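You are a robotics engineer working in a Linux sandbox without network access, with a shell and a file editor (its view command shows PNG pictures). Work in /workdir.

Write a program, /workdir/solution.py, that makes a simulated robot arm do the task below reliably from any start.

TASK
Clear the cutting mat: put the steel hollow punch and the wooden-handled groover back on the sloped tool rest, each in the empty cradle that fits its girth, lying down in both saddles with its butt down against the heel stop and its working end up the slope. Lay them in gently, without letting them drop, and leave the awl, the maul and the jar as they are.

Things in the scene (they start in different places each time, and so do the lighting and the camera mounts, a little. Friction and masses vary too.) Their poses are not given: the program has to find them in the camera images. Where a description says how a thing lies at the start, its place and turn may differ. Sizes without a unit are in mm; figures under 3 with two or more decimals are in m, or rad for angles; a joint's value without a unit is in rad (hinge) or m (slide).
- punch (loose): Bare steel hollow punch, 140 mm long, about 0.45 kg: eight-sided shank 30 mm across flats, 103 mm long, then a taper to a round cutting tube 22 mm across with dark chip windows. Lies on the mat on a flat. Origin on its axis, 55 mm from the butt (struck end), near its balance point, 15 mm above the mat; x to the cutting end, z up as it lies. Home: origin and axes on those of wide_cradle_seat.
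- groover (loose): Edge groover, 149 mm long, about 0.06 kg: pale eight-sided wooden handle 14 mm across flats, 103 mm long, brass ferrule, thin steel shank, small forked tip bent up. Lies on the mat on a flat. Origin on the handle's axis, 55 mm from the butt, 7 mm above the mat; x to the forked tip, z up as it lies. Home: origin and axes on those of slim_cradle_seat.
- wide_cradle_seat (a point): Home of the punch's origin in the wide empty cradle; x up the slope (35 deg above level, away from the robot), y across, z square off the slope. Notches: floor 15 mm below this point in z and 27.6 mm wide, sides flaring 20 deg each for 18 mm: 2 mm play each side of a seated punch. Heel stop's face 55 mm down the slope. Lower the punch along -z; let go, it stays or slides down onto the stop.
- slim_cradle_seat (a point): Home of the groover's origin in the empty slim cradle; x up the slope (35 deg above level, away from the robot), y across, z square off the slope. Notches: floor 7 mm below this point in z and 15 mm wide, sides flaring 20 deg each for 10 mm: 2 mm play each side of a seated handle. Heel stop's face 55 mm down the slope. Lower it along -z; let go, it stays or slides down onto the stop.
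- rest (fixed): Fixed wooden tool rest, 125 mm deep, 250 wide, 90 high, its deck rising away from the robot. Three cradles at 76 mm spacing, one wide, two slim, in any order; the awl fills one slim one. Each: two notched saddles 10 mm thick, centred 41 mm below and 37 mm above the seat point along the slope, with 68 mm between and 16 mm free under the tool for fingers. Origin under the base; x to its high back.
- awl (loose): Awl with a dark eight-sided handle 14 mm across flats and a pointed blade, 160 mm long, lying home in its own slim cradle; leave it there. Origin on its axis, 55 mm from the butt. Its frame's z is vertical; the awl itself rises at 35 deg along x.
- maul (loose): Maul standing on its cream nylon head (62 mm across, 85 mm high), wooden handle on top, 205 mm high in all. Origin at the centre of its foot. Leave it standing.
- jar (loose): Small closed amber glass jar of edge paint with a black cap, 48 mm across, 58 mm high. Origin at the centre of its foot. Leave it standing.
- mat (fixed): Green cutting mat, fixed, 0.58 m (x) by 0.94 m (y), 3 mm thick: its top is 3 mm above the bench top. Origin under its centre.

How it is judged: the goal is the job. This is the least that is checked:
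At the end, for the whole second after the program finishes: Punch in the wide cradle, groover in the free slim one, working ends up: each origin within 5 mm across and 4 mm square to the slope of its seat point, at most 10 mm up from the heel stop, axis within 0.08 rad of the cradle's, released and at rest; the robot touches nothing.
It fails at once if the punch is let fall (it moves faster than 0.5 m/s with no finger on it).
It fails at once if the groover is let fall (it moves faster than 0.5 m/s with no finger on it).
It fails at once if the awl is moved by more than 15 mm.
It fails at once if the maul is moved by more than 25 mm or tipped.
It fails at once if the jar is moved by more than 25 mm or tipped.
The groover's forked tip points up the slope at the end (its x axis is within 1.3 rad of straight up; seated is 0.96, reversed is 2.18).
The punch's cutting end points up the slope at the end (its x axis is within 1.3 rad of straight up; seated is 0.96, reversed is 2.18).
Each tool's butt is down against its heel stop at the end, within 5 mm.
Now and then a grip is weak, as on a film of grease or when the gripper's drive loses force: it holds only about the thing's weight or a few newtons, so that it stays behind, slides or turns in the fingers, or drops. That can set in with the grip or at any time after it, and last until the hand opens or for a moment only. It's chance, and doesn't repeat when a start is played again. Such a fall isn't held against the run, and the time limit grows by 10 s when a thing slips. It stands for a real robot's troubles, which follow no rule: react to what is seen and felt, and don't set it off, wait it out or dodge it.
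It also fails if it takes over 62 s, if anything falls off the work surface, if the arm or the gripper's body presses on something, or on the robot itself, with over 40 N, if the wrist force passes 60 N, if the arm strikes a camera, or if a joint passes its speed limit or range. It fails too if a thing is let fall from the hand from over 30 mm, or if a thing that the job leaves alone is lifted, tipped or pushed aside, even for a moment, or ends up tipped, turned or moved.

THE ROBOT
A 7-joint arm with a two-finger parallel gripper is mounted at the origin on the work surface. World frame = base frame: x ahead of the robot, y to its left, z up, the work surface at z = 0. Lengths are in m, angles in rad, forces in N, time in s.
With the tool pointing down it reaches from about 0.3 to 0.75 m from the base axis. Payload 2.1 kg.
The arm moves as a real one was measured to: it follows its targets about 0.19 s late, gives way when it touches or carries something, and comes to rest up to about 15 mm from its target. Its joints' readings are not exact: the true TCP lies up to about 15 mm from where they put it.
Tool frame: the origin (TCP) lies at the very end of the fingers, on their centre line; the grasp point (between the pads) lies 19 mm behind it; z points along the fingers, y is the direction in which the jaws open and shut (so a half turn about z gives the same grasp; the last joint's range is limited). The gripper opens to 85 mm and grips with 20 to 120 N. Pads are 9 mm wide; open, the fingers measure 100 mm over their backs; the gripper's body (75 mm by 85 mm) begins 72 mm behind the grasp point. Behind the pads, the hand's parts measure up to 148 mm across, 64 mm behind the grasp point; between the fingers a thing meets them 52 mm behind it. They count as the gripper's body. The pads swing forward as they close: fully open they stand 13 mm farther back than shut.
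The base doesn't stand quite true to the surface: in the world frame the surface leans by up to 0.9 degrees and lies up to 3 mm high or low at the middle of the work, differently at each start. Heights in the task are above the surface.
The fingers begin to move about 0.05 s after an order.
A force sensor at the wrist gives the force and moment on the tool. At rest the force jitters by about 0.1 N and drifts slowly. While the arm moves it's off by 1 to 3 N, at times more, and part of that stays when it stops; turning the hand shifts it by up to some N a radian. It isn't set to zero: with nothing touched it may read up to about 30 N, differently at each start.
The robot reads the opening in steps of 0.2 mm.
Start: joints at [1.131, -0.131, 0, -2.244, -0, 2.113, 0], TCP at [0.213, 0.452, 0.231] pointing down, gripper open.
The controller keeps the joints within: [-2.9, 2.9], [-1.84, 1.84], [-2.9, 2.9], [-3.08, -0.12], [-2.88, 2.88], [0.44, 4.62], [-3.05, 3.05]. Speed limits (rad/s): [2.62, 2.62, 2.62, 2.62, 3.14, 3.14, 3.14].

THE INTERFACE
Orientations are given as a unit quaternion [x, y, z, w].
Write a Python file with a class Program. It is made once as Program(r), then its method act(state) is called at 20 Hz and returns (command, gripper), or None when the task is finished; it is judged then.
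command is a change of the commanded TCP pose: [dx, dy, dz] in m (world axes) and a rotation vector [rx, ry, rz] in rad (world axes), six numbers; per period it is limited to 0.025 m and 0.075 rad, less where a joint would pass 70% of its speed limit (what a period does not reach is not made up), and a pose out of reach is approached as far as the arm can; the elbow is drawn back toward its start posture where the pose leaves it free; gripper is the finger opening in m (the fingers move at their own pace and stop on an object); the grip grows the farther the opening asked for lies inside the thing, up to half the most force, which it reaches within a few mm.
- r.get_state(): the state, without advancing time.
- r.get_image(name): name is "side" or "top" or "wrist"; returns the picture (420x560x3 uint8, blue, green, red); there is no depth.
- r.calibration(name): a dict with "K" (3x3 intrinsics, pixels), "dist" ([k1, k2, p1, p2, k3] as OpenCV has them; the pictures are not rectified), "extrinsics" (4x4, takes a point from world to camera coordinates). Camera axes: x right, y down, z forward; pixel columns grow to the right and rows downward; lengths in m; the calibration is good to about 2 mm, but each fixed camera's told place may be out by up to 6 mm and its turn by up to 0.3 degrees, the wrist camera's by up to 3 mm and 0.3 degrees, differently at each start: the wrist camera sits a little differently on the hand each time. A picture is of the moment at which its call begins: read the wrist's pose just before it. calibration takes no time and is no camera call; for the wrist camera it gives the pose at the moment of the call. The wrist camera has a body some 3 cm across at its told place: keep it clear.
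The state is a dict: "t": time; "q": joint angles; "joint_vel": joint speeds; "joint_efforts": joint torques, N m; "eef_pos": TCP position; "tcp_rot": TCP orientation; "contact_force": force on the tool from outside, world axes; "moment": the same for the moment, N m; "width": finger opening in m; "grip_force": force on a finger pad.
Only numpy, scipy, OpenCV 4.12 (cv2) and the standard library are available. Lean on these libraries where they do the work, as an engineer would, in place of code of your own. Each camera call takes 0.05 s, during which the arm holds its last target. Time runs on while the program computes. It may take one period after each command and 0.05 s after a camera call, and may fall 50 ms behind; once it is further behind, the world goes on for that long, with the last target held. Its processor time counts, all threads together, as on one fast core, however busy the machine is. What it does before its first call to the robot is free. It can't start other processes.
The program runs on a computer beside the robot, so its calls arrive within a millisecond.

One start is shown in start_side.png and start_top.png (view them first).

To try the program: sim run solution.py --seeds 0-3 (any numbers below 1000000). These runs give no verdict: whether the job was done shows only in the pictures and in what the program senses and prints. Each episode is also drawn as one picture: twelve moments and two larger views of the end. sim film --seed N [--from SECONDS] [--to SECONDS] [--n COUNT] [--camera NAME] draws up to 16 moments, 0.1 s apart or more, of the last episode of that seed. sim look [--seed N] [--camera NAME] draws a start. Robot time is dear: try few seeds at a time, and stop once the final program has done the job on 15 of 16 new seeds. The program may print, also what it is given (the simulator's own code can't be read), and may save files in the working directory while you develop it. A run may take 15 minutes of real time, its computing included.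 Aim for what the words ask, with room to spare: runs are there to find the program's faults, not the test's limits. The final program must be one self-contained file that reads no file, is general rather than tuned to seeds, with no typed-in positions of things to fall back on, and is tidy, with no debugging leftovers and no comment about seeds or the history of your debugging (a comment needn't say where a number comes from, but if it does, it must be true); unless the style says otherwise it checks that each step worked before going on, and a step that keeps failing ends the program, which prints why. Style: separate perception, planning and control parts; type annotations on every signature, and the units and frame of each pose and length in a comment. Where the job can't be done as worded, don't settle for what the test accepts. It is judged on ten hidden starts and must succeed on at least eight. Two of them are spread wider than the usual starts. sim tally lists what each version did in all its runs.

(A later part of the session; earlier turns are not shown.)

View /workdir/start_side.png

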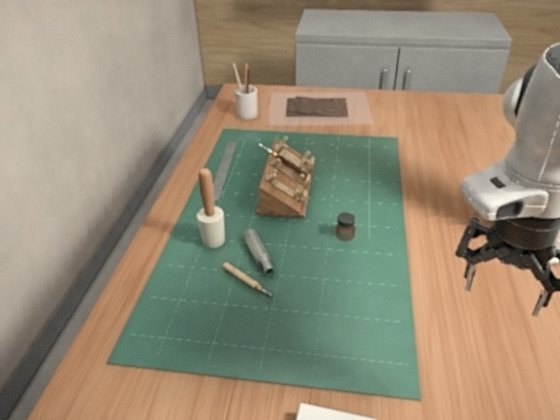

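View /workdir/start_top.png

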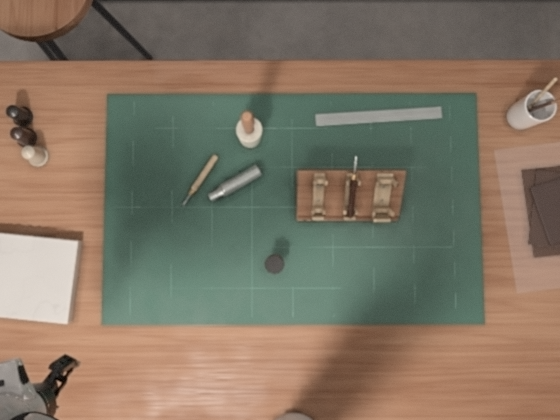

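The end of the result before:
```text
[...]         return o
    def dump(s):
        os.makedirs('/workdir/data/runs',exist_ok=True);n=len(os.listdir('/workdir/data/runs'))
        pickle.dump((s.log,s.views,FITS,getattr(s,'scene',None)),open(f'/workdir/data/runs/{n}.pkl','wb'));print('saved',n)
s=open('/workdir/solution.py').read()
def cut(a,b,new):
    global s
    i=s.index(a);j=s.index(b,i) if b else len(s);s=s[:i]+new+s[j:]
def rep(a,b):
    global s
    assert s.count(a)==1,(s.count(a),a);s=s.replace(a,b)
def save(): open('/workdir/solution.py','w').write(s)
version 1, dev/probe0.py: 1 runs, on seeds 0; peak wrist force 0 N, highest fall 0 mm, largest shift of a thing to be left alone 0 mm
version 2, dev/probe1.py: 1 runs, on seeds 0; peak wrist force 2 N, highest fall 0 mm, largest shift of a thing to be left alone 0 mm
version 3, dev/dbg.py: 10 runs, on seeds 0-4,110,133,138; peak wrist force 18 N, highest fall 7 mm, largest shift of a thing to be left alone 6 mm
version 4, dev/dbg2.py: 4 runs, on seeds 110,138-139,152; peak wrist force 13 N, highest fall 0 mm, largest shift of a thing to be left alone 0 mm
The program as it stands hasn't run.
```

```bash
cd /workdir && cat -n solution.py | sed -n 620,930p
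```

```bash
cd /workdir && cat -n solution.py | sed -n '930,$p'
```

```bash
cd /workdir && cat -n solution.py | sed -n '262,387p'; cat dev/plantest.py
```

```text
   620	    return hand, np.vstack([np.cross(stack[:, :3, 2], hand[:3, 3] - stack[:, :3, 3]).T, stack[:, :3, 2].T])
   621	
   622	
   623	START_WAYPOINT = waypoint_of(kinematics(START_JOINTS)[0])
   624	
   625	
   626	def hands_along(path: Array) -> Array:
   627	    """The hand's poses in the world, n x 4 x 4, at n waypoints."""
   628	    hands = np.tile(np.eye(4), (len(path), 1, 1))
   629	    hands[:, :3, :3], hands[:, :3, 3] = Rotation.from_euler("ZYX", path[:, 3:]).as_matrix(), path[:, :3]
   630	    return hands @ FINGERS_DOWN
   631	
   632	
   633	def predict_joints(joints: Array, path: Array, elbow_pull: float = 0.03) -> Array:
   634	    """Joint angles, n x 7, with which the robot's controller would roughly follow n close waypoints.
   635	
   636	    At each waypoint the elbow is drawn back toward its start posture by the share elbow_pull.
   637	    """
   638	    result = []
   639	    for goal in hands_along(path):
   640	        hand, jacobian = kinematics(joints)
   641	        pull = elbow_pull * (START_JOINTS - joints) * (0, 1, 1, 1, 1, 1, 0)
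   642	        wanted = difference(goal, hand) - jacobian @ pull
   643	        joints = joints + pull + jacobian.T @ np.linalg.solve(jacobian @ jacobian.T + 1e-4 * np.eye(6), wanted)
   644	        result.append(joints)
   645	    return np.array(result)
   646	
   647	
   648	def posture_at(joints: Array, start: Waypoint, goal: Waypoint) -> tuple[float, float]:
   649	    """After a straight move: the least margin to a joint limit (rad; negative if out of reach) and the
   650	    Jacobian's least singular value."""
   651	    count = 3 + int(max(np.abs(goal - start)[3:].max() / 0.15, np.abs(goal - start)[:3].max() / 0.04))
   652	    path = np.vstack([np.linspace(start, goal, count), np.tile(goal, (7, 1))])
   653	    dwelling = predict_joints(joints, path, 0.08)[count:]
   654	    hand, jacobian = kinematics(dwelling[-1])
   655	    if np.linalg.norm(hand[:3, 3] - goal[:3]) > 3 * MM:
   656	        return -1.0, 0.0
   657	    return np.minimum(dwelling - JOINT_LOW, JOINT_HIGH - dwelling).min(), np.linalg.svd(jacobian, compute_uv=False)[-1]
   658	
   659	
   660	def hand_spheres(width: float, load: tuple[Tool, Pose] | None = None) -> Array:
   661	    """Spheres [x, y, z, radius] (m, hand frame) round the hand, opened to width (m), its camera, the arm's
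   662	    last link and a held tool with its pose in the hand frame."""
   663	    half = width / 2 / MM
   664	    spheres = [(0, 0, -128, 43), (0, 0, -165, 43), (0, 0, -205, 48), (0, 0, -255, 58), (55, 55, -222, 32),
   665	               (-83, 10, -171, 26), (-55, 5, -175, 22)]
   666	    finger = [(0, half + 4, -6, 6), (0, half + 5, -28, 8), (0, half + 12, -50, 13), (0, half + 19, -63, 11)]
   667	    knuckle, elbow = np.array([0, half + 23, -72 - half / 4, 9]), np.array([0, 56 + half / 5, -106 - half / 2, 10])
   668	    finger += [link + (x, 0, 0, 0) for link in np.linspace(knuckle, elbow, 4) for x in (-7, 7)]
   669	    spheres = np.vstack([spheres, finger, np.array(finger) * (1, -1, 1, 1)]) * MM
   670	    if load is not None:
   671	        tool, held = load
   672	        spheres = np.vstack([spheres, np.c_[axis_points(tool, held), np.full(8, tool.radius)]])
   673	    return spheres
   674	
   675	
   676	def axis_points(tool: Tool, placed: Pose) -> Array:
   677	    """Eight points (m) along the tool's axis, in the frame in which its pose is given."""
   678	    return apply(placed, np.linspace((BUTT, 0, 0), (tool.tip, 0, 0), 8))
   679	
   680	
   681	def clearance(scene: Scene, path: Array, spheres: Array, ignore: Tool | None = None, rest: bool = True) -> Array:
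   682	    """Least distance (m) from the spheres (hand frame) to the things in the scene, at each waypoint of a path."""
   683	    hands = hands_along(path)
   684	    centres = np.einsum("nij,kj->nki", hands[:, :3, :3], spheres[:, :3]) + hands[:, None, :3, 3]
   685	    posts = [(x, y, radius, z + height) for (x, y, z), radius, height in
   686	             ((scene.maul, 0.031, 0.087), (scene.maul, 0.015, 0.207), (scene.jar, 0.025, 0.06))]
   687	    for tool, placed in scene.tools.items():
   688	        if tool is not ignore:
   689	            posts += [(x, y, tool.radius, z + tool.radius) for x, y, z in axis_points(tool, placed)]
   690	    posts = np.array(posts)  # upright cylinders: x, y, radius, top (m, world)
   691	    beside = np.linalg.norm(centres[:, :, None, :2] - posts[:, :2], axis=-1) - posts[:, 2]
   692	    above = centres[:, :, None, 2] - posts[:, 3]
   693	    distance = np.where((beside > 0) & (above > 0), np.hypot(beside, above), np.maximum(beside, above)).min(axis=2)
   694	    if rest:
   695	        sloped, level = (apply(inv(frame), centres) for frame in (scene.deck, scene.deck @ pose(pitch=SLOPE)))
   696	        # The rest with what lies on it, as five planes (m): slope, sides, front, back, top.
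   697	        outside = [sloped[..., 2] - 0.018, np.abs(level[..., 1]) - 0.125, -level[..., 0] - 0.06, level[..., 0] - 0.085,
   698	                   level[..., 2] - 0.07]
   699	        distance = np.minimum(distance, np.max(outside, axis=0))
   700	    return (distance - spheres[:, 3]).min(axis=1)
   701	
   702	
   703	def on_mat(placed: Pose) -> bool:
   704	    """Whether a tool at this pose (world) lies on the mat rather than on the rest."""
   705	    return placed[2, 3] < 0.05
   706	
   707	
   708	def over_rest(scene: Scene, hand: Pose) -> bool:
   709	    """Whether the hand, at this pose (world), is over the rest."""
   710	    x, y, _ = apply(inv(scene.deck @ pose(pitch=SLOPE)), hand[:3, 3])
   711	    return -0.09 < x < 0.1 and abs(y) < 0.14
   712	
   713	
   714	def timed_path(waypoints: Sequence[Waypoint], speed: float = 0.4, turn_speed: float = 1.3) -> Array:
   715	    """One waypoint per period along straight legs with rounded corners; speeds in m/s and rad/s."""
   716	    legs = np.diff(waypoints, axis=0)
   717	    lengths, turns = np.linalg.norm(legs[:, :3], axis=1), np.linalg.norm(legs[:, 3:], axis=1)
   718	    durations = np.maximum(lengths / speed, turns / turn_speed)
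   719	    times = np.r_[0, np.cumsum(durations + 1e-6)]
   720	    ticks = np.arange(-3, np.ceil(times[-1] / PERIOD) + 4) * PERIOD
   721	    path = np.column_stack([np.interp(ticks, times, column) for column in np.transpose(waypoints)])
   722	    return convolve1d(path, np.array([1, 2, 3, 3, 3, 2, 1]) / 15, axis=0, mode="nearest")
   723	
   724	
   725	def stretched(path: Array, factors: Array) -> Array:
   726	    """A timed path that takes longer, near each of its waypoints, by that waypoint's factor."""
   727	    factors = convolve1d(maximum_filter1d(factors, 3), np.ones(3) / 3, mode="nearest")
   728	    times = np.r_[0, np.cumsum(factors[1:])]
   729	    return np.column_stack([np.interp(np.arange(np.ceil(times[-1] - 1e-6) + 1), times, column) for column in path.T])
   730	
   731	
   732	def slowed_for_joints(path: Array, joints: Array) -> Array:
   733	    """A timed path slowed wherever a joint, starting at the given angles, would pass 55% of its speed limit."""
   734	    steps = np.abs(np.diff(predict_joints(joints, np.vstack([path[:1], path])), axis=0))
   735	    return stretched(path, np.clip((steps / (0.55 * JOINT_SPEED * PERIOD)).max(axis=1), 1, 5))
   736	
   737	
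   738	def slowed_for_room(path: Array, room: Array) -> Array:
   739	    """A timed path slowed where its clearance (m) is small, since the arm tracks better when slow."""
   740	    return stretched(path, np.interp(room, (0.008, 0.025), (2.7, 1)))
   741	
   742	
   743	def plan_transit(scene: Scene, start: Waypoint, goal: Waypoint, spheres: Array) -> Array:
   744	    """The quickest of several timed routes that keeps the spheres (hand frame) 35 mm clear of everything,
   745	    or, near an end that has less room, nearly as clear as there."""
   746	    routes = [[start, goal]]
   747	    for rise, inward, turned in product((0, 0.04, 0.09, 0.17), (0, 0.08, 0.16), (0.5, 0, 1)):  # m, m, share of turn
   748	        height = max(start[2], goal[2]) + rise
   749	        middle = np.r_[(start[:2] + goal[:2]) / 2, height, start[3:] + turned * (goal[3:] - start[3:])]
   750	        radius = np.linalg.norm(middle[:2])
   751	        middle[:2] *= max(radius - inward, 0.38) / radius
   752	        routes.append([start, middle, goal])
   753	        if turned == 0.5:
   754	            routes.append([start, np.r_[start[:2], height, start[3:]], middle, np.r_[goal[:2], height, goal[3:]], goal])
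   755	    at_start, at_goal = clearance(scene, np.array([start, goal]), spheres)
   756	    as_metres = (1, 1, 1, 0.1, 0.1, 0.1)
   757	    rated = []
   758	    for path in sorted(map(timed_path, routes), key=len):
   759	        room = clearance(scene, path, spheres)
   760	        from_start, from_goal = (np.linalg.norm((path - end) * as_metres, axis=1) for end in (start, goal))
   761	        wanted = np.minimum(np.minimum(at_start + 0.15 * from_start, at_goal + 0.15 * from_goal) - 3 * MM, 0.035)
   762	        rated.append(((room - wanted).min(), slowed_for_room(path, room)))
   763	        if rated[-1][0] >= 0:
   764	            break
   765	    spare, path = max(rated, key=lambda entry: entry[0])
   766	    if spare < -0.01:
   767	        raise Setback("there is no clear route")
   768	    return path
   769	
   770	
   771	@dataclass
   772	class Grasp:
   773	    at: Waypoint  # where the fingers close
   774	    look: Waypoint  # where the hand looks at the tool from, and lifts it to
   775	    over: Waypoint  # from where it goes straight in
   776	    up: Array  # unit direction (world) from at to over
   777	    opening: float  # m, of the fingers on the way down
   778	    room: float  # m, least clearance on the way down
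   779	
   780	    @property
   781	    def speed(self) -> float:
   782	        """m/s, for the way down and up: slow where there is little room."""
   783	        return float(np.interp(self.room, (0.01, 0.022), (0.06, 0.16)))
   784	
   785	
   786	def reachable_turns(square: Pose, joints: Array, start: Waypoint) -> Iterator[tuple[Waypoint, float]]:
   787	    """The ways, each with a cost, to turn the hand to a pose (world) from the arm's present state.
   788	
   789	    Where the last joint's range does not reach round, the hand stops a little short, with the jaws askew.
   790	    """
   791	    bearing = np.arctan2(square[1, 3], square[0, 3])
   792	    for yaw in {waypoint_of(square, bearing + way_round)[3] for way_round in (-0.35, 0.35)}:
   793	        for skew in (0, 0.04, 0.08, 0.13):
   794	            at = waypoint_of(square, yaw) - (0, 0, 0, skew * np.sign(yaw - bearing), 0, 0)
   795	            margin, dexterity = posture_at(joints, start, at)
   796	            if margin > 0.04:
   797	                yield at, 8 * skew + 15 * max(0.07 - dexterity, 0) + max(0.2 - margin, 0) + 0.3 * abs(at[3] - start[3])
   798	            if margin > 0.04 or dexterity == 0:
   799	                break
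   800	
   801	
   802	def grasp_at(scene: Scene, tool: Tool, at: Waypoint, opening: float) -> Grasp:
   803	    """Complete a grasp of the tool at a waypoint, with an opening (m), by its look pose and its clearance.
   804	
   805	    The look pose stands forward, so that the whole tool is in sight, and aside or higher if it needs more room.
   806	    It needs most while the places of things come from the top camera alone.
   807	    """
   808	    lying_on_mat, hand = on_mat(scene.tools[tool]), hand_at(at)
   809	    along, side = scene.tools[tool][:3, 0], -hand[:3, 1]
   810	    up = np.cross(along, side) / np.linalg.norm(np.cross(along, side))
   811	    forward = -0.1 * (hand[:3, 2] @ along) * along
   812	    looks = np.array([shifted(at, forward + height * (up + aside * side))
   813	                      for height in LOOK_HEIGHTS for aside in (0, -0.28, 0.28)])
   814	    look_room = np.minimum(clearance(scene, looks, hand_spheres(LOOK_OPENING), tool, lying_on_mat),
   815	                           0.04 if tool in scene.rough else 0.022)
   816	    look, over = looks[look_room.argmax()], shifted(at, 0.04 * up)
   817	    way_down = np.vstack([np.linspace(look, over, 4), np.linspace(over, at, 4)])
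   818	    room = clearance(scene, way_down, hand_spheres(opening), tool, lying_on_mat).min()
   819	    return Grasp(at, look, over, up, opening, min(look_room.max(), room))
   820	
   821	
   822	def plan_grasp(scene: Scene, tool: Tool, joints: Array, start: Waypoint) -> Grasp:
   823	    """A grasp across the tool, near its balance point, given the arm's present state.
   824	
   825	    The hand leans toward the working end by about half the slope: then it is tilted only moderately both on
   826	    the mat and on the rest, away from the wrist's singularity, and its camera looks squarely at the tool.
   827	    Near other things it leans more or less, tips away from them, grips off centre or opens less.
   828	    """
   829	    placed = scene.tools[tool]
   830	    options = []
   831	    for lean in LEAN + np.radians((0, -6, 7, -12, 14, -19, 20, -28)):
   832	        square = placed @ pose(z=-tool.grip_depth, pitch=lean) @ FINGERS_DOWN
   833	        laid = waypoint_of(scene.seat(tool) @ inv(placed) @ square)
   834	        lean_cost = abs(lean - LEAN) + 15 * max(0.07 - posture_at(START_JOINTS, START_WAYPOINT, laid)[1], 0)
   835	        for turned, turn_cost in reachable_turns(square, joints, start):
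   836	            # offset: in grip ranges along the tool; play: between finger and tool; roll: rad about the tool's axis
   837	            for offset, play, roll in product((0, -1, 1), (12 * MM, 8 * MM), (0, -0.12, 0.12, -0.24, 0.24)):
   838	                cost = lean_cost + turn_cost + 0.15 * abs(offset) + 30 * (12 * MM - play) + 2 * abs(roll)
   839	                if all(cost < known for known, _ in options):
   840	                    hand = placed @ pose(x=offset * tool.grip_range, roll=roll) @ inv(placed) @ hand_at(turned)
   841	                    grasp = grasp_at(scene, tool, waypoint_of(hand, turned[3]), 2 * (tool.radius + play))
   842	                    if grasp.room > 0:
   843	                        options.append((cost + 50 * max(0.022 - grasp.room, 0), grasp))
   844	    if not options:
   845	        raise Setback(f"the hand cannot get at the {tool.name}")
   846	    return min(options, key=lambda option: option[0])[1]
   847	
   848	
   849	# ======================================================================================================
   850	# Control
   851	# ======================================================================================================
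   852	
   853	class Dropped(Setback):
   854	    """The fingers have lost the tool."""
   855	
   856	
   857	class Arm:
   858	    """Motions as generators that yield one command per period."""
   859	
   860	    LAG = 0.24  # s from a change of the reference to the arm's following it
   861	    STIFFNESS = 600.0  # N/m, roughly, of the arm at the hand
   862	    GAINS = (0.55, 3.0, 0.07)  # feedback against sag and friction: proportional, integral (1/s), derivative (s)
   863	
   864	    def __init__(self, state: dict[str, Any]) -> None:
   865	        self.state = state
   866	        self.reference = waypoint_of(self.hand)  # where the hand should be
   867	        self.opening = state["width"]  # m, as asked of the gripper
   868	        self.holding: Tool | None = None
   869	        self.error, self.slope = np.zeros(6), np.zeros(6)  # tracking error (m and rad, world axes) and its rate
   870	        self.history = deque([(state["t"] - 1.0, self.reference)], maxlen=12)
   871	
   872	    @property
   873	    def hand(self) -> Pose:
   874	        """The hand's measured pose in the world."""
   875	        result = pose(*self.state["eef_pos"])
   876	        result[:3, :3] = Rotation.from_quat(self.state["tcp_rot"]).as_matrix()
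   877	        return result
   878	
   879	    @property
   880	    def force(self) -> Array:
   881	        """The wrist sensor's reading (N, world axes), with its unknown offset."""
   882	        return np.array(self.state["contact_force"])
   883	
   884	    def step(self, waypoint: Waypoint, feedback: bool = True, free: Array | None = None) -> Steps:
   885	        """Move the reference to a nearby waypoint. No feedback acts along the unit direction free (world).
   886	
   887	        Feedback acts only on slow motion; what it has added to the command so far stays.
   888	        """
   889	        times, past = (np.array(column) for column in zip(*self.history))
   890	        due = np.array([np.interp(self.state["t"] - self.LAG, times, column) for column in past.T])
   891	        error = np.clip(difference(hand_at(due), self.hand), -0.03, 0.03)
   892	        proportional, integral, derivative = self.GAINS
   893	        slope = (error - self.error) / max(self.state["t"] - times[-1], PERIOD)
   894	        change = proportional * (error - self.error) + integral * PERIOD * error + derivative * (slope - self.slope)
   895	        self.error, self.slope = error, slope
   896	        recent = np.ptp(past[-7:], axis=0)
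   897	        if not feedback or recent[:3].max() > 0.02 or recent[3:].max() > 0.06:
   898	            change[:] = 0
   899	        elif free is not None:
   900	            change[:3] -= free * (change[:3] @ free)
   901	        command = difference(hand_at(waypoint), hand_at(self.reference)) + change
   902	        self.reference = waypoint
   903	        self.history.append((self.state["t"], waypoint))
   904	        yield command, self.opening
   905	        if self.holding is not None and self.state["width"] < 2 * self.holding.radius - 9 * MM:
   906	            tool, self.holding = self.holding, None
   907	            raise Dropped(f"the {tool.name} slipped out of the fingers")
   908	
   909	    def wait(self, duration: float, feedback: bool = True) -> Steps:
   910	        for _ in range(round(duration / PERIOD)):
   911	            yield from self.step(self.reference, feedback)
   912	
   913	    def follow(self, path: Array) -> Steps:
   914	        """Follow a timed path through free space; stop if the hand runs into something."""
   915	        unloaded = self.force
   916	        for waypoint in slowed_for_joints(path, self.state["q"]):
   917	            yield from self.step(waypoint)
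   918	            if np.linalg.norm(self.force - unloaded) > 25:
   919	                yield from self.give_way()
   920	                raise Setback("the hand ran into something")
   921	
   922	    def move(self, goal: Waypoint, speed: float = 0.25) -> Steps:
   923	        """Move straight to a waypoint at the given speed (m/s)."""
   924	        yield from self.follow(timed_path([self.reference, goal], speed))
   925	
   926	    def settle(self, tolerance: float, patience: float = 1.0) -> Steps:
   927	        """Wait up to patience (s) until the hand is nearly still within tolerance (m) of the reference."""
   928	        yield from self.wait(0.2)
   929	        for _ in range(round(patience / PERIOD)):
   930	            before = self.hand
```

```text
   930	            before = self.hand
   931	            yield from self.step(self.reference)
   932	            error, motion = difference(hand_at(self.reference), self.hand), difference(self.hand, before)
   933	            if (np.linalg.norm(error[:3]) < tolerance and np.linalg.norm(error[3:]) < 8 * tolerance
   934	                    and np.linalg.norm(motion[:3]) < 0.7 * MM and np.linalg.norm(motion[3:]) < 0.003):
   935	                return
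   936	
   937	    def give_way(self, shift: Sequence[float] = (0, 0, 0)) -> Steps:
   938	        """Take the reference back to where the hand is, plus a shift (m, world)."""
   939	        goal = np.r_[self.hand[:3, 3] + shift, self.reference[3:]]
   940	        for waypoint in np.linspace(self.reference, goal, 4)[1:]:
   941	            yield from self.step(waypoint, feedback=False)
   942	
   943	    def feel_along(self, direction: Array, distance: float, speed: float, threshold: float,
   944	                   feedback: bool = True) -> Steps:
   945	        """Advance along a unit direction (world) at speed (m/s) until a force of threshold (N) opposes it or
   946	        the hand has gone a distance (m). Returns whether it met that force.
   947	
   948	        The arm is soft, so the reference is left ahead of the hand, which keeps up a light pressure.
   949	        """
   950	        start, origin, readings = self.reference, self.hand[:3, 3], [self.force]
   951	        for travel in np.arange(speed * PERIOD, distance + 0.03, speed * PERIOD):
   952	            yield from self.step(shifted(start, travel * direction), feedback, free=direction)
   953	            readings.append(self.force)
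   954	            against = (np.mean(readings[:3], axis=0) - readings[-2:]) @ direction
   955	            if against.min() > threshold or (self.hand[:3, 3] - origin) @ direction > distance:
   956	                yield from self.step(shifted(self.reference, -0.15 * speed * direction), feedback=False)
   957	                return against.min() > threshold
   958	        return False
   959	
   960	    def set_fingers(self, opening: float) -> Steps:
   961	        """Ask for an opening (m) and wait until the fingers have stopped."""
   962	        self.opening = opening
   963	        yield from self.wait(0.15, feedback=False)
   964	        for _ in range(20):
   965	            before = self.state["width"]
   966	            yield from self.wait(PERIOD, feedback=False)
   967	            if abs(self.state["width"] - before) < 0.3 * MM:
   968	                return
   969	
   970	
   971	# ======================================================================================================
   972	# The job
   973	# ======================================================================================================
   974	
   975	class Program:
   976	    """Sequences the job, checks each step and retries it when it did not work."""
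   977	
   978	    ATTEMPTS = 4
   979	    HEEL_GAP = 8 * MM  # left between butt and heel stop while a tool is lowered, along the deck's x
   980	    HOVER = 68 * MM  # height of a carried tool over its seat, along the world's z
   981	
   982	    def __init__(self, r: Any) -> None:
   983	        self.robot = r
   984	        self.arm = Arm(r.get_state())
   985	        self.home = self.arm.reference  # waypoint at which the arm leaves the mat in the top camera's sight
   986	        self.scene: Scene
   987	        self.held: Pose  # the gripped tool's pose in the hand frame
   988	        self.taken_from: tuple[Grasp, Pose]  # how it was gripped on the mat, and its pose there in the world
   989	        self.way_out: Grasp | None = None  # set while the hand is down at a grasp
   990	        self.steps = self.run()
   991	
   992	    def act(self, state: dict[str, Any]) -> Command | None:
   993	        self.arm.state = state
   994	        return next(self.steps, None)
   995	
   996	    def report(self, message: str) -> None:
   997	        print(f"{self.arm.state['t']:5.1f} s: {message}")
   998	
   999	    def look(self, camera: str) -> View:
  1000	        self.arm.state = self.robot.get_state()
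  1001	        calibration = self.robot.calibration(camera)
  1002	        view = View(self.robot.get_image(camera), calibration)
  1003	        if camera == "wrist":
  1004	            view.screens.append((finger_shape(self.arm.state["width"]), self.arm.hand))
  1005	        return view
  1006	
  1007	    def travel(self, goal: Waypoint, load: tuple[Tool, Pose] | None = None) -> Steps:
  1008	        """Go to a waypoint round the obstacles, perhaps with a tool and its pose in the hand frame."""
  1009	        spheres = hand_spheres(max(self.arm.opening, self.arm.state["width"]), load)
  1010	        yield from self.arm.follow(plan_transit(self.scene, self.arm.reference, goal, spheres))
  1011	
  1012	    def run(self) -> Steps:
  1013	        try:
  1014	            top = self.look("top")
  1015	            self.scene = read_scene(top)
  1016	            for tool in (PUNCH, GROOVER):
  1017	                self.find_roughly(top, tool)
  1018	            yield from self.survey_rest()
  1019	            align_top_camera(top, self.scene)
  1020	            for tool in (PUNCH, GROOVER):
  1021	                yield from self.stow(tool)
  1022	            self.report("both tools are in their cradles")
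  1023	        except Setback as setback:
  1024	            self.report(f"giving up: {setback}")
  1025	
  1026	    def find_roughly(self, top: View, tool: Tool) -> None:
  1027	        self.scene.tools[tool] = pose(*self.scene.top_error) @ find_on_mat(top, tool)
  1028	        self.scene.rough.add(tool)
  1029	
  1030	    def survey_rest(self) -> Steps:
  1031	        """Look at the whole rest from close by, to measure it and to tell its cradles apart."""
  1032	        for along, height in ((0.03, 0.09), (0.05, 0.14), (0.0, 0.18)):  # m, the hand's x and z in the deck frame
  1033	            yield from self.travel(waypoint_of(self.scene.deck @ pose(along, 0, height, pitch=0.35) @ FINGERS_DOWN))
  1034	            yield from self.arm.settle(0.015)
  1035	            try:
  1036	                return identify_cradles(self.look("wrist"), self.scene)
  1037	            except Setback as setback:
  1038	                self.report(str(setback))
  1039	        raise Setback("the rest could not be measured")
  1040	
  1041	    def stow(self, tool: Tool) -> Steps:
  1042	        """Bring a tool from wherever it lies into its cradle."""
  1043	        for _ in range(self.ATTEMPTS):
  1044	            try:
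  1045	                if tool not in self.scene.tools:
  1046	                    yield from self.search(tool)
  1047	                    if tool in self.scene.seated:
  1048	                        return
  1049	                grasp = yield from self.approach(tool)
  1050	                yield from self.pick_up(tool, grasp)
  1051	                yield from self.lay_in(tool)
  1052	                if self.inspect_cradle(tool):
  1053	                    return
  1054	                self.report(f"the {tool.name} is not seated")
  1055	            except Setback as setback:
  1056	                self.report(str(setback))
  1057	                yield from self.recover(tool)
  1058	        raise Setback(f"the {tool.name} is not in its cradle after {self.ATTEMPTS} attempts")
  1059	
  1060	    def recover(self, tool: Tool) -> Steps:
  1061	        """Get back to an empty hand that is clear of things."""
  1062	        arm = self.arm
  1063	        if arm.holding is not None:
  1064	            try:
  1065	                yield from self.put_back(tool)
  1066	            except Dropped as setback:
  1067	                self.report(str(setback))
  1068	        if self.way_out is not None:
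  1069	            grasp, self.way_out = self.way_out, None
  1070	            yield from arm.set_fingers(grasp.opening)
  1071	            yield from arm.follow(timed_path([arm.reference, grasp.over, grasp.look], grasp.speed))
  1072	        elif over_rest(self.scene, arm.hand):
  1073	            yield from arm.move(shifted(arm.reference, 0.04 * self.scene.deck[:3, 2]))
  1074	
  1075	    def put_back(self, tool: Tool) -> Steps:
  1076	        """Lay the held tool down where it was taken from the mat."""
  1077	        arm, (grasp, placed) = self.arm, self.taken_from
  1078	        if over_rest(self.scene, arm.hand):
  1079	            yield from arm.move(shifted(arm.reference, 0.04 * self.scene.deck[:3, 2]))
  1080	        yield from self.travel(grasp.look, (tool, self.held))
  1081	        self.way_out, self.scene.tools[tool] = grasp, placed
  1082	        yield from arm.move(grasp.over, grasp.speed)
  1083	        yield from arm.feel_along(-grasp.up, 0.045, 0.04, 6.0 + tool.weight)
  1084	        yield from self.bed_down(tool, -grasp.up, (arm.hand[:3, 3] - grasp.at[:3]) @ grasp.up)
  1085	        arm.holding = None
  1086	        yield from arm.give_way()
  1087	
  1088	    def search(self, tool: Tool) -> Steps:
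  1089	        """Find a lost tool: in its cradle if the hand is there, else on the mat, with the arm out of the way."""
  1090	        if over_rest(self.scene, self.arm.hand):
  1091	            self.arm.opening = LOOK_OPENING
  1092	            yield from self.travel(self.cradle_view(tool))
  1093	            yield from self.arm.settle(0.01)
  1094	            if self.inspect_cradle(tool) or tool in self.scene.tools:
  1095	                return
  1096	        yield from self.travel(self.home)
  1097	        self.find_roughly(self.look("top"), tool)
  1098	
  1099	    def cradle_view(self, tool: Tool) -> Waypoint:
  1100	        """Where the wrist camera sees all of the tool in its cradle; the offsets are in m, in the seat's frame."""
  1101	        return waypoint_of(self.scene.seat(tool) @ pose(x=0.022, z=0.062, pitch=LEAN) @ FINGERS_DOWN)
  1102	
  1103	    def approach(self, tool: Tool) -> Steps:
  1104	        """Bring the hand over the tool and measure it from there. Returns the Grasp."""
  1105	        arm, scene = self.arm, self.scene
  1106	        arm.opening = LOOK_OPENING
  1107	        grasp = plan_grasp(scene, tool, arm.state["q"], arm.reference)
  1108	        if not on_mat(scene.tools[tool]):
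  1109	            return grasp
  1110	        for _ in range(3):
  1111	            yield from self.travel(grasp.look)
  1112	            yield from arm.settle(0.008)
  1113	            view, guess = self.look("wrist"), scene.tools.pop(tool)
  1114	            found = locate_from_above(view, tool, guess)
  1115	            error = (found - guess)[:3, 3]
  1116	            if tool in scene.rough and np.linalg.norm(error) < 0.04:
  1117	                scene.correct_top(error)
  1118	            scene.rough.discard(tool)
  1119	            scene.tools[tool], scene.maul = found, refine_maul(view, scene.maul)
  1120	            grasp = plan_grasp(scene, tool, arm.state["q"], arm.reference)
  1121	            change = np.abs(grasp.look - arm.reference)
  1122	            if change[:3].max() < 0.045 and change[3:].max() < 0.3:
  1123	                return grasp
  1124	        raise Setback(f"the views of the {tool.name} disagree")
  1125	
  1126	    def pick_up(self, tool: Tool, grasp: Grasp) -> Steps:
  1127	        """Grip the tool and lift it. On the mat, the fingertips first feel for the mat's height."""
  1128	        arm, placed = self.arm, self.scene.tools[tool]
  1129	        arm.opening, self.way_out = grasp.opening, grasp
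  1130	        tip_gap = tool.radius - tool.grip_depth  # m, of the fingertips over the tool's underside
  1131	        ready = shifted(grasp.at, (13 * MM - tip_gap) * grasp.up)
  1132	        yield from arm.follow(timed_path([arm.reference, grasp.over, ready], grasp.speed))
  1133	        yield from arm.settle(3 * MM, 0.6)
  1134	        if on_mat(placed):
  1135	            if not (yield from arm.feel_along(-grasp.up, 0.028, 0.03, 3.0)):
  1136	                raise Setback("the fingers did not find the mat")
  1137	            lower_tip = arm.hand[2, 3] - abs(arm.hand[2, 1]) * grasp.opening / 2 + 1.5 * MM
  1138	            rise = lower_tip + tool.radius - placed[2, 3]  # m, world z, of the felt mat over the seen one
  1139	            if rise > 9 * MM:
  1140	                raise Setback("the fingers came down on something")
  1141	            placed = pose(z=rise) @ placed
  1142	            self.taken_from = grasp, placed
  1143	            yield from arm.give_way((tip_gap + 2 * MM) * grasp.up)
  1144	        else:
  1145	            del self.scene.tools[tool]
  1146	            yield from arm.move(grasp.at, 0.04)
  1147	            yield from arm.settle(2 * MM, 0.4)
  1148	        yield from arm.set_fingers(0.0)
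  1149	        if abs(arm.state["width"] - 2 * tool.radius) > 7 * MM or arm.state["grip_force"] < 25:
  1150	            raise Setback(f"the fingers have no firm hold of the {tool.name}")
  1151	        arm.holding = tool
  1152	        x, _, z, _, pitch, _ = unpose(FINGERS_DOWN @ inv(arm.hand) @ placed)
  1153	        self.held = FINGERS_DOWN @ pose(x, 0, z, pitch=pitch)  # the jaws centre and square the tool
  1154	        lifted = grasp.over + (grasp.look - grasp.over) * 0.035 / (grasp.look - grasp.over)[2]
  1155	        yield from arm.follow(timed_path([arm.reference, grasp.over, lifted], grasp.speed))
  1156	        yield from arm.settle(0.015, 0.3)
  1157	        self.way_out = None
  1158	        self.scene.tools.pop(tool, None)
  1159	        self.measure_grip(tool, play=7 * MM, doubt=0.0)
  1160	
  1161	    def measure_grip(self, tool: Tool, play: float = 2 * MM, doubt: float = 0.08) -> View:
  1162	        """Update the tool's pose in the hand from a new wrist picture, which is returned; see track_tool."""
  1163	        view, hand = self.look("wrist"), self.arm.hand
  1164	        match = track_tool(view, tool, hand @ self.held, (-20 * MM, 20 * MM), play, doubt)
  1165	        self.held = inv(hand) @ match.placed
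  1166	        if match.score < 0.33 or abs(inv(self.held)[0, 3]) > 0.024:
  1167	            raise Setback(f"the {tool.name} has slid or turned in the fingers")
  1168	        return view.behind((tool.shape, match.placed))
  1169	
  1170	    def over_seat(self, tool: Tool, height: float) -> Waypoint:
  1171	        """Where the hand holds the tool at a height (m, along the deck's z) over its seat."""
  1172	        return waypoint_of(self.scene.seat(tool) @ pose(x=self.HEEL_GAP, z=height) @ inv(self.held))
  1173	
  1174	    def off_seat(self, tool: Tool) -> Array:
  1175	        """The held tool's [x, y, z, yaw, pitch, roll] (m, rad) in its seat's frame."""
  1176	        return unpose(inv(self.scene.seat(tool)) @ self.arm.hand @ self.held)
  1177	
  1178	    def line_up(self, tool: Tool, height: float) -> Steps:
  1179	        """Bring the held tool into line with its cradle, at a height (m, along the deck's z) over the seat."""
  1180	        arm = self.arm
  1181	        for _ in range(4):
  1182	            yield from arm.move(self.over_seat(tool, height), 0.12)
  1183	            yield from arm.settle(1.5 * MM, 0.8)
  1184	            locate_rest(self.measure_grip(tool), self.scene, 6 * MM)
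  1185	            x, y, _, yaw, pitch, _ = self.off_seat(tool)
  1186	            if abs(y) + 0.04 * abs(yaw) < 2.5 * MM and abs(x - self.HEEL_GAP) < 3 * MM and abs(pitch) < 0.06:
  1187	                yield from arm.step(self.over_seat(tool, height))
  1188	                return
  1189	        raise Setback(f"the {tool.name} does not line up with its cradle")
  1190	
  1191	    def bed_down(self, tool: Tool, down: Array, gap: float) -> Steps:
  1192	        """Ease the grip on a tool that has touched down, so that it can turn to lie flat, and follow it along
  1193	        the unit direction down (world) if it should still be a gap (m) short."""
  1194	        self.arm.opening = 2 * tool.radius - 1.5 * MM
  1195	        yield from self.arm.wait(0.15, feedback=False)
  1196	        if gap > 3.5 * MM:
  1197	            yield from self.arm.feel_along(down, gap, 0.028, 4.0, feedback=False)
  1198	
  1199	    def seat_held_tool(self, tool: Tool) -> Steps:
  1200	        """Lower the held tool into its saddles and draw it down to the stop. Returns whether it got there."""
  1201	        arm, height = self.arm, (tool.notch[1] + 5) * MM  # along the deck's z, just clear of the saddles
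  1202	        yield from self.line_up(tool, height)
  1203	        uphill, up = self.scene.deck[:3, 0], self.scene.deck[:3, 2]
  1204	        yield from arm.feel_along(-up, height + 6 * MM, 0.025, 3.5 + 0.7 * tool.weight)
  1205	        yield from self.bed_down(tool, -up, self.off_seat(tool)[2])
  1206	        if self.off_seat(tool)[2] > (tool.notch[1] - 2) * MM:
  1207	            return False
  1208	        felt = yield from arm.feel_along(-uphill, self.off_seat(tool)[0] + 6 * MM, 0.03, 7.0, feedback=False)
  1209	        if not felt:  # either the stop has pushed the tool through a weak grip, or the butt has passed over it
  1210	            locate_rest(self.measure_grip(tool), self.scene, 6 * MM)
  1211	        return felt or self.off_seat(tool)[0] > -3 * MM
  1212	
  1213	    def lay_in(self, tool: Tool) -> Steps:
  1214	        """Carry the held tool to its cradle, seat it, let go and back off."""
  1215	        arm, scene = self.arm, self.scene
  1216	        plumb_above = shifted(self.over_seat(tool, 0.0), (0, 0, self.HOVER))
  1217	        yield from self.travel(plumb_above, (tool, self.held))
  1218	        yield from arm.settle(0.01, 0.6)
  1219	        locate_rest(self.measure_grip(tool), scene, 18 * MM)
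  1220	        if not (yield from self.seat_held_tool(tool)):
  1221	            arm.opening = 0.0
  1222	            yield from arm.give_way()
  1223	            if not (yield from self.seat_held_tool(tool)):
  1224	                arm.opening = 0.0
  1225	                raise Setback(f"the {tool.name} does not go down into its cradle")
  1226	        uphill, up = scene.deck[:3, 0], scene.deck[:3, 2]
  1227	        arm.holding = None
  1228	        yield from arm.give_way((0, 0, -tool.weight / arm.STIFFNESS) - 6 * MM * uphill)
  1229	        yield from arm.set_fingers(2 * tool.radius + 20 * MM)
  1230	        clear = shifted(arm.reference, 0.04 * up)
  1231	        yield from arm.follow(timed_path([arm.reference, clear, self.cradle_view(tool)], 0.15))
  1232	        arm.opening = LOOK_OPENING
  1233	        yield from arm.settle(0.01, 0.5)
  1234	
  1235	    def inspect_cradle(self, tool: Tool) -> bool:
  1236	        """Whether the tool is seated, as seen from over its cradle. If it lies there askew, note where."""
  1237	        scene, view = self.scene, self.look("wrist")
  1238	        locate_rest(view.behind((tool.shape, scene.seat(tool))), scene, 12 * MM)
  1239	        placed = locate_laid_tool(view, scene, tool)
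  1240	        if placed is None:
  1241	            return False
  1242	        x, y, _, yaw, _, _ = unpose(inv(scene.seat(tool)) @ placed)
  1243	        if abs(x) < 3 * MM and abs(y) < 4 * MM and abs(yaw) < 0.07:
  1244	            scene.seated.append(tool)
  1245	            self.report(f"the {tool.name} is seated, {x / MM:.1f} mm from the stop and {y / MM:.1f} mm off centre")
  1246	            return True
  1247	        scene.tools[tool] = placed
  1248	        return False
```

```text
   262	        strength = np.maximum(across - along, 0)
   263	        return strength / (strength + 0.03)
   264	
   265	    def behind(self, *screens: tuple[Shape, Pose]) -> View:
   266	        """The same picture with more things, each with its pose in the world, known to hide what is behind them."""
   267	        other = copy(self)
   268	        other.screens, other.gradients = self.screens + list(screens), self.gradients
   269	        return other
   270	
   271	    def visible_edges(self, shape: Shape, placed: Pose) -> Array:
   272	        """The shape's edges (own frame) that this picture shows when it has the given pose in the world."""
   273	        eye = self.camera[:3, 3]
   274	        edges = shape.edges_seen_from(apply(inv(placed), eye))
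   275	        points = apply(placed, edges[:, 0])
   276	        pixels = self.project(points)
   277	        seen = ((pixels > 3) & (pixels < np.array(self.image.shape[1::-1]) - 4)).all(axis=1)
   278	        for screen, where in self.screens:
   279	            seen &= ~screen.hides(apply(inv(where), points), apply(inv(where), eye))
   280	        if seen.sum() < 20:
   281	            raise Setback("the thing looked for is out of the camera's sight")
   282	        return edges[seen]
   283	
   284	    def draw_edges(self, edges: Array, placed: Pose) -> tuple[Array, Array]:
   285	        """Pixels and unit normals in the picture of a shape's edges, at the given pose in the world."""
   286	        pixels = self.project(apply(placed, edges[:, 0]))
   287	        along = self.project(apply(placed, edges[:, 0] + MM * edges[:, 1])) - pixels
   288	        return pixels, along[:, ::-1] * (1, -1) / (np.linalg.norm(along, axis=1, keepdims=True) + 1e-9)
   289	
   290	
   291	@dataclass
   292	class Match:
   293	    placed: Pose  # in the world
   294	    score: float  # mean edge strength under the model's edges, 0 to 1
   295	
   296	
   297	def edge_score(view: View, edges: Array, placed: Pose) -> float:
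   298	    """The picture's mean edge strength under a shape's edges, at the given pose in the world."""
   299	    pixels, normals = view.draw_edges(edges, placed)
   300	    return float(view.edge_strength(pixels[:, None], normals).mean())
   301	
   302	
   303	def slide_into_place(view: View, shape: Shape, guess: Pose, reach: float) -> Pose:
   304	    """Shift a guessed pose (world) across the line of sight, by up to reach (m), onto the picture's edges."""
   305	    edges = view.visible_edges(shape, guess)
   306	    pixels, normals = view.draw_edges(edges[::1 + len(edges) // 300], guess)
   307	    per_pixel = apply(inv(view.camera), guess[:3, 3])[2] / view.matrix[0, 0]
   308	    count = int(reach / per_pixel / 2)
   309	    shifts = 2.0 * np.mgrid[-count:count + 1, -count:count + 1].reshape(2, -1).T
   310	    scores = view.edge_strength(pixels[:, None] + shifts, normals).mean(axis=0)
   311	    return pose(*view.camera[:3, :2] @ shifts[scores.argmax()] * per_pixel) @ guess
   312	
   313	
   314	def fit_edges(view: View, shape: Shape, guess: Pose, spread: Sequence[float], capture: float = 5.0) -> Match:
   315	    """Refine a guessed pose (world) until the shape's edges lie on the picture's.
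   316	
   317	    spread: how far the guess may be out, along (m) and about (rad) the shape's own x, y, z.
   318	    capture: how far from the model's edges the picture's are sought at first, in pixels.
   319	    """
   320	    prior = np.diag(np.array(spread, float) ** -2)
   321	    placed = guess
   322	    edges = view.visible_edges(shape, placed)
   323	    moves = np.concatenate([np.broadcast_to(np.eye(3), (len(edges), 3, 3)),
   324	                            np.cross(np.eye(3), edges[:, :1])], axis=1)
   325	    for width in np.geomspace(capture, 1.0, 8):
   326	        pixels, normals = view.draw_edges(edges, placed)
   327	        offsets = np.arange(-np.ceil(2 * width) - 1, np.ceil(2 * width) + 2)
   328	        strength = view.edge_strength(pixels[:, None] + offsets[:, None] * normals[:, None], normals)
   329	        before, middle, after = strength[:, :-2], strength[:, 1:-1], strength[:, 2:]
   330	        merit = middle * ((middle >= before) & (middle > after)) * np.exp(-0.5 * (offsets[1:-1] / width) ** 2)
   331	        peak = np.arange(len(edges)), merit.argmax(axis=1)
   332	        bend = np.minimum(before[peak] - 2 * middle[peak] + after[peak], -1e-6)
   333	        residual = offsets[1:-1][peak[1]] + np.clip(0.5 * (before[peak] - after[peak]) / bend, -0.5, 0.5)
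   334	        weight = merit[peak] ** 2 * 150 / len(edges)
   335	        nudged = view.project(apply(placed, edges[:, :1] + 1e-4 * moves))
   336	        jacobian = np.einsum("nkj,nj->nk", nudged - pixels[:, None], normals) / 1e-4
   337	        drift = difference(inv(guess) @ placed, np.eye(4))
   338	        step = np.linalg.solve(jacobian.T * weight @ jacobian + prior, jacobian.T @ (weight * residual) - prior @ drift)
   339	        placed = placed @ pose(*step[:3], *step[:2:-1])
   340	    return Match(placed, edge_score(view, edges, placed))
   341	
   342	
   343	def plane_grid(xs: Array, ys: Array) -> Array:
   344	    """Points (m), len(xs) x len(ys) x 3, in a frame's x-y plane."""
   345	    return np.stack(np.meshgrid(xs, ys, 0.0, indexing="ij"), axis=-1)[:, :, 0]
   346	
   347	
   348	def find_bar(flat: Array, cell: float, half_length: float, half_width: float) -> tuple[float, int, int, float]:
   349	    """Score, row, column and angle (rad) of the best bright bar of a size (m) in a map with cells of cell (m)."""
   350	    count = int((half_length + 20 * MM) / cell)
   351	    u, v = np.mgrid[-count:count + 1, -count:count + 1] * cell
   352	
   353	    def best_at(angle: float) -> tuple[float, int, int, float]:
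   354	        along = np.abs(u * np.cos(angle) + v * np.sin(angle)) - half_length
   355	        across = np.abs(v * np.cos(angle) - u * np.sin(angle)) - half_width
   356	        body = (along < 0) * np.clip(0.5 - across / cell, 0, 1)
   357	        flanks = (along < 0) * np.clip(0.5 + across / cell, 0, 1) * (across < 12 * MM)
   358	        ends = (along > 0) & (along < 15 * MM) & (across < 0)
   359	        kernel = body / body.sum() - flanks / flanks.sum() - 1.2 * ends / ends.sum()
   360	        _, score, _, (column, row) = cv2.minMaxLoc(cv2.filter2D(flat, -1, kernel, borderType=cv2.BORDER_CONSTANT))
   361	        return score, row, column, angle
   362	
   363	    rough = max(map(best_at, np.arange(0, np.pi, np.pi / 24)))[3]
   364	    return max(map(best_at, rough + np.linspace(-0.12, 0.12, 13)))
   365	
   366	
   367	def sign_of_working_end(view: View, tool: Tool, placed: Pose) -> float:
   368	    """How much it looks as if the tool's working end is where a pose (world) puts it.
   369	
   370	    The punch changes its look at the shoulder; the groover's thin shank sticks out past its handle.
   371	    """
   372	    def patch(channels: Array, start: float, stop: float, half_width: float = 13) -> Array:
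   373	        grid = plane_grid(np.linspace(start, stop, 14) * MM, np.linspace(-half_width, half_width, 27) * MM)
   374	        return view.sample(channels, view.project(apply(placed, grid)))
   375	
   376	    if tool is PUNCH:
   377	        return float(np.abs(np.diff(patch(view.colour, 38, 64, 9)[..., 0], axis=0)).mean())
   378	    section = patch(view.colour, 67, 84)[..., 1].mean(axis=0)
   379	    return float(section[9:18].max() - max(section[:5].mean(), section[-5:].mean()))
   380	
   381	
   382	def locate_lying_tool(view: View, tool: Tool, plane: Pose, half_size: Sequence[float], cell: float,
   383	                      allowed: Array | float = 1.0, range_by_size: bool = False) -> Pose:
   384	    """Pose (world) of the tool, found by its colour and size, with its axis in the x-y plane of a frame (world).
   385	
   386	    half_size (m) bounds the search along that frame's x and y, cell (m) is its resolution, and allowed is a
   387	    mask of the pixels that may belong to the tool. With range_by_size, its apparent length corrects its height.
import sys;sys.path[:0]=['dev','.']
from toptest import *
for f in sorted(glob.glob('data/tops/*.png')):
    v=load(f);sc=S.read_scene(v);sc.tools={k:S.find_on_mat(v,k) for k in (S.PUNCH,S.GROOVER)};sc.cradle_y={S.PUNCH:.076,S.GROOVER:-.076}
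    w=S.waypoint_of(sc.deck@S.pose(x=.03,z=.09,pitch=.35)@S.FINGERS_DOWN);q=S.predict_joints(S.START_JOINTS,S.timed_path([S.START_WAYPOINT,w]))[-1];o=f[-7:-4]
    for k in (S.PUNCH,S.GROOVER):
        t=time.process_time()
        try:
            g=S.plan_grasp(sc,k,q,w);t=time.process_time()-t;T=sc.tools.pop(k);held=S.inv(S.hand_at(g.at))@T
            p=S.slowed_for_joints(S.plan_transit(sc,w,g.look,S.hand_spheres(.07)),q);Q=S.predict_joints(q,p);r1=S.clearance(sc,p,S.hand_spheres(.07)).min()
            w=S.waypoint_of(sc.seat(k)@S.pose(.007,0,.055)@S.inv(held));sp=S.hand_spheres(2*k.radius,(k,held))
            p2=S.slowed_for_joints(S.plan_transit(sc,g.look,w,sp),Q[-1]);q=S.predict_joints(Q[-1],p2)[-1]
            u=S.unpose(S.inv(held)@S.FINGERS_DOWN)
            o+=f' | cpu {t:.2f} lean {np.degrees(u[4]):3.0f} x {u[0]*1e3:3.0f} skew {u[3]:5.2f} room {g.room*1e3:2.0f} q7 {abs(Q[:,6]).max():.2f} T {len(p)*.05:.1f} {len(p2)*.05:.1f} r {r1*1e3:3.0f} {S.clearance(sc,p2,sp).min()*1e3:3.0f} z {p2[:,2].max():.2f}'
        except S.Setback as e: o+=' | '+str(e)
    print(o)
```

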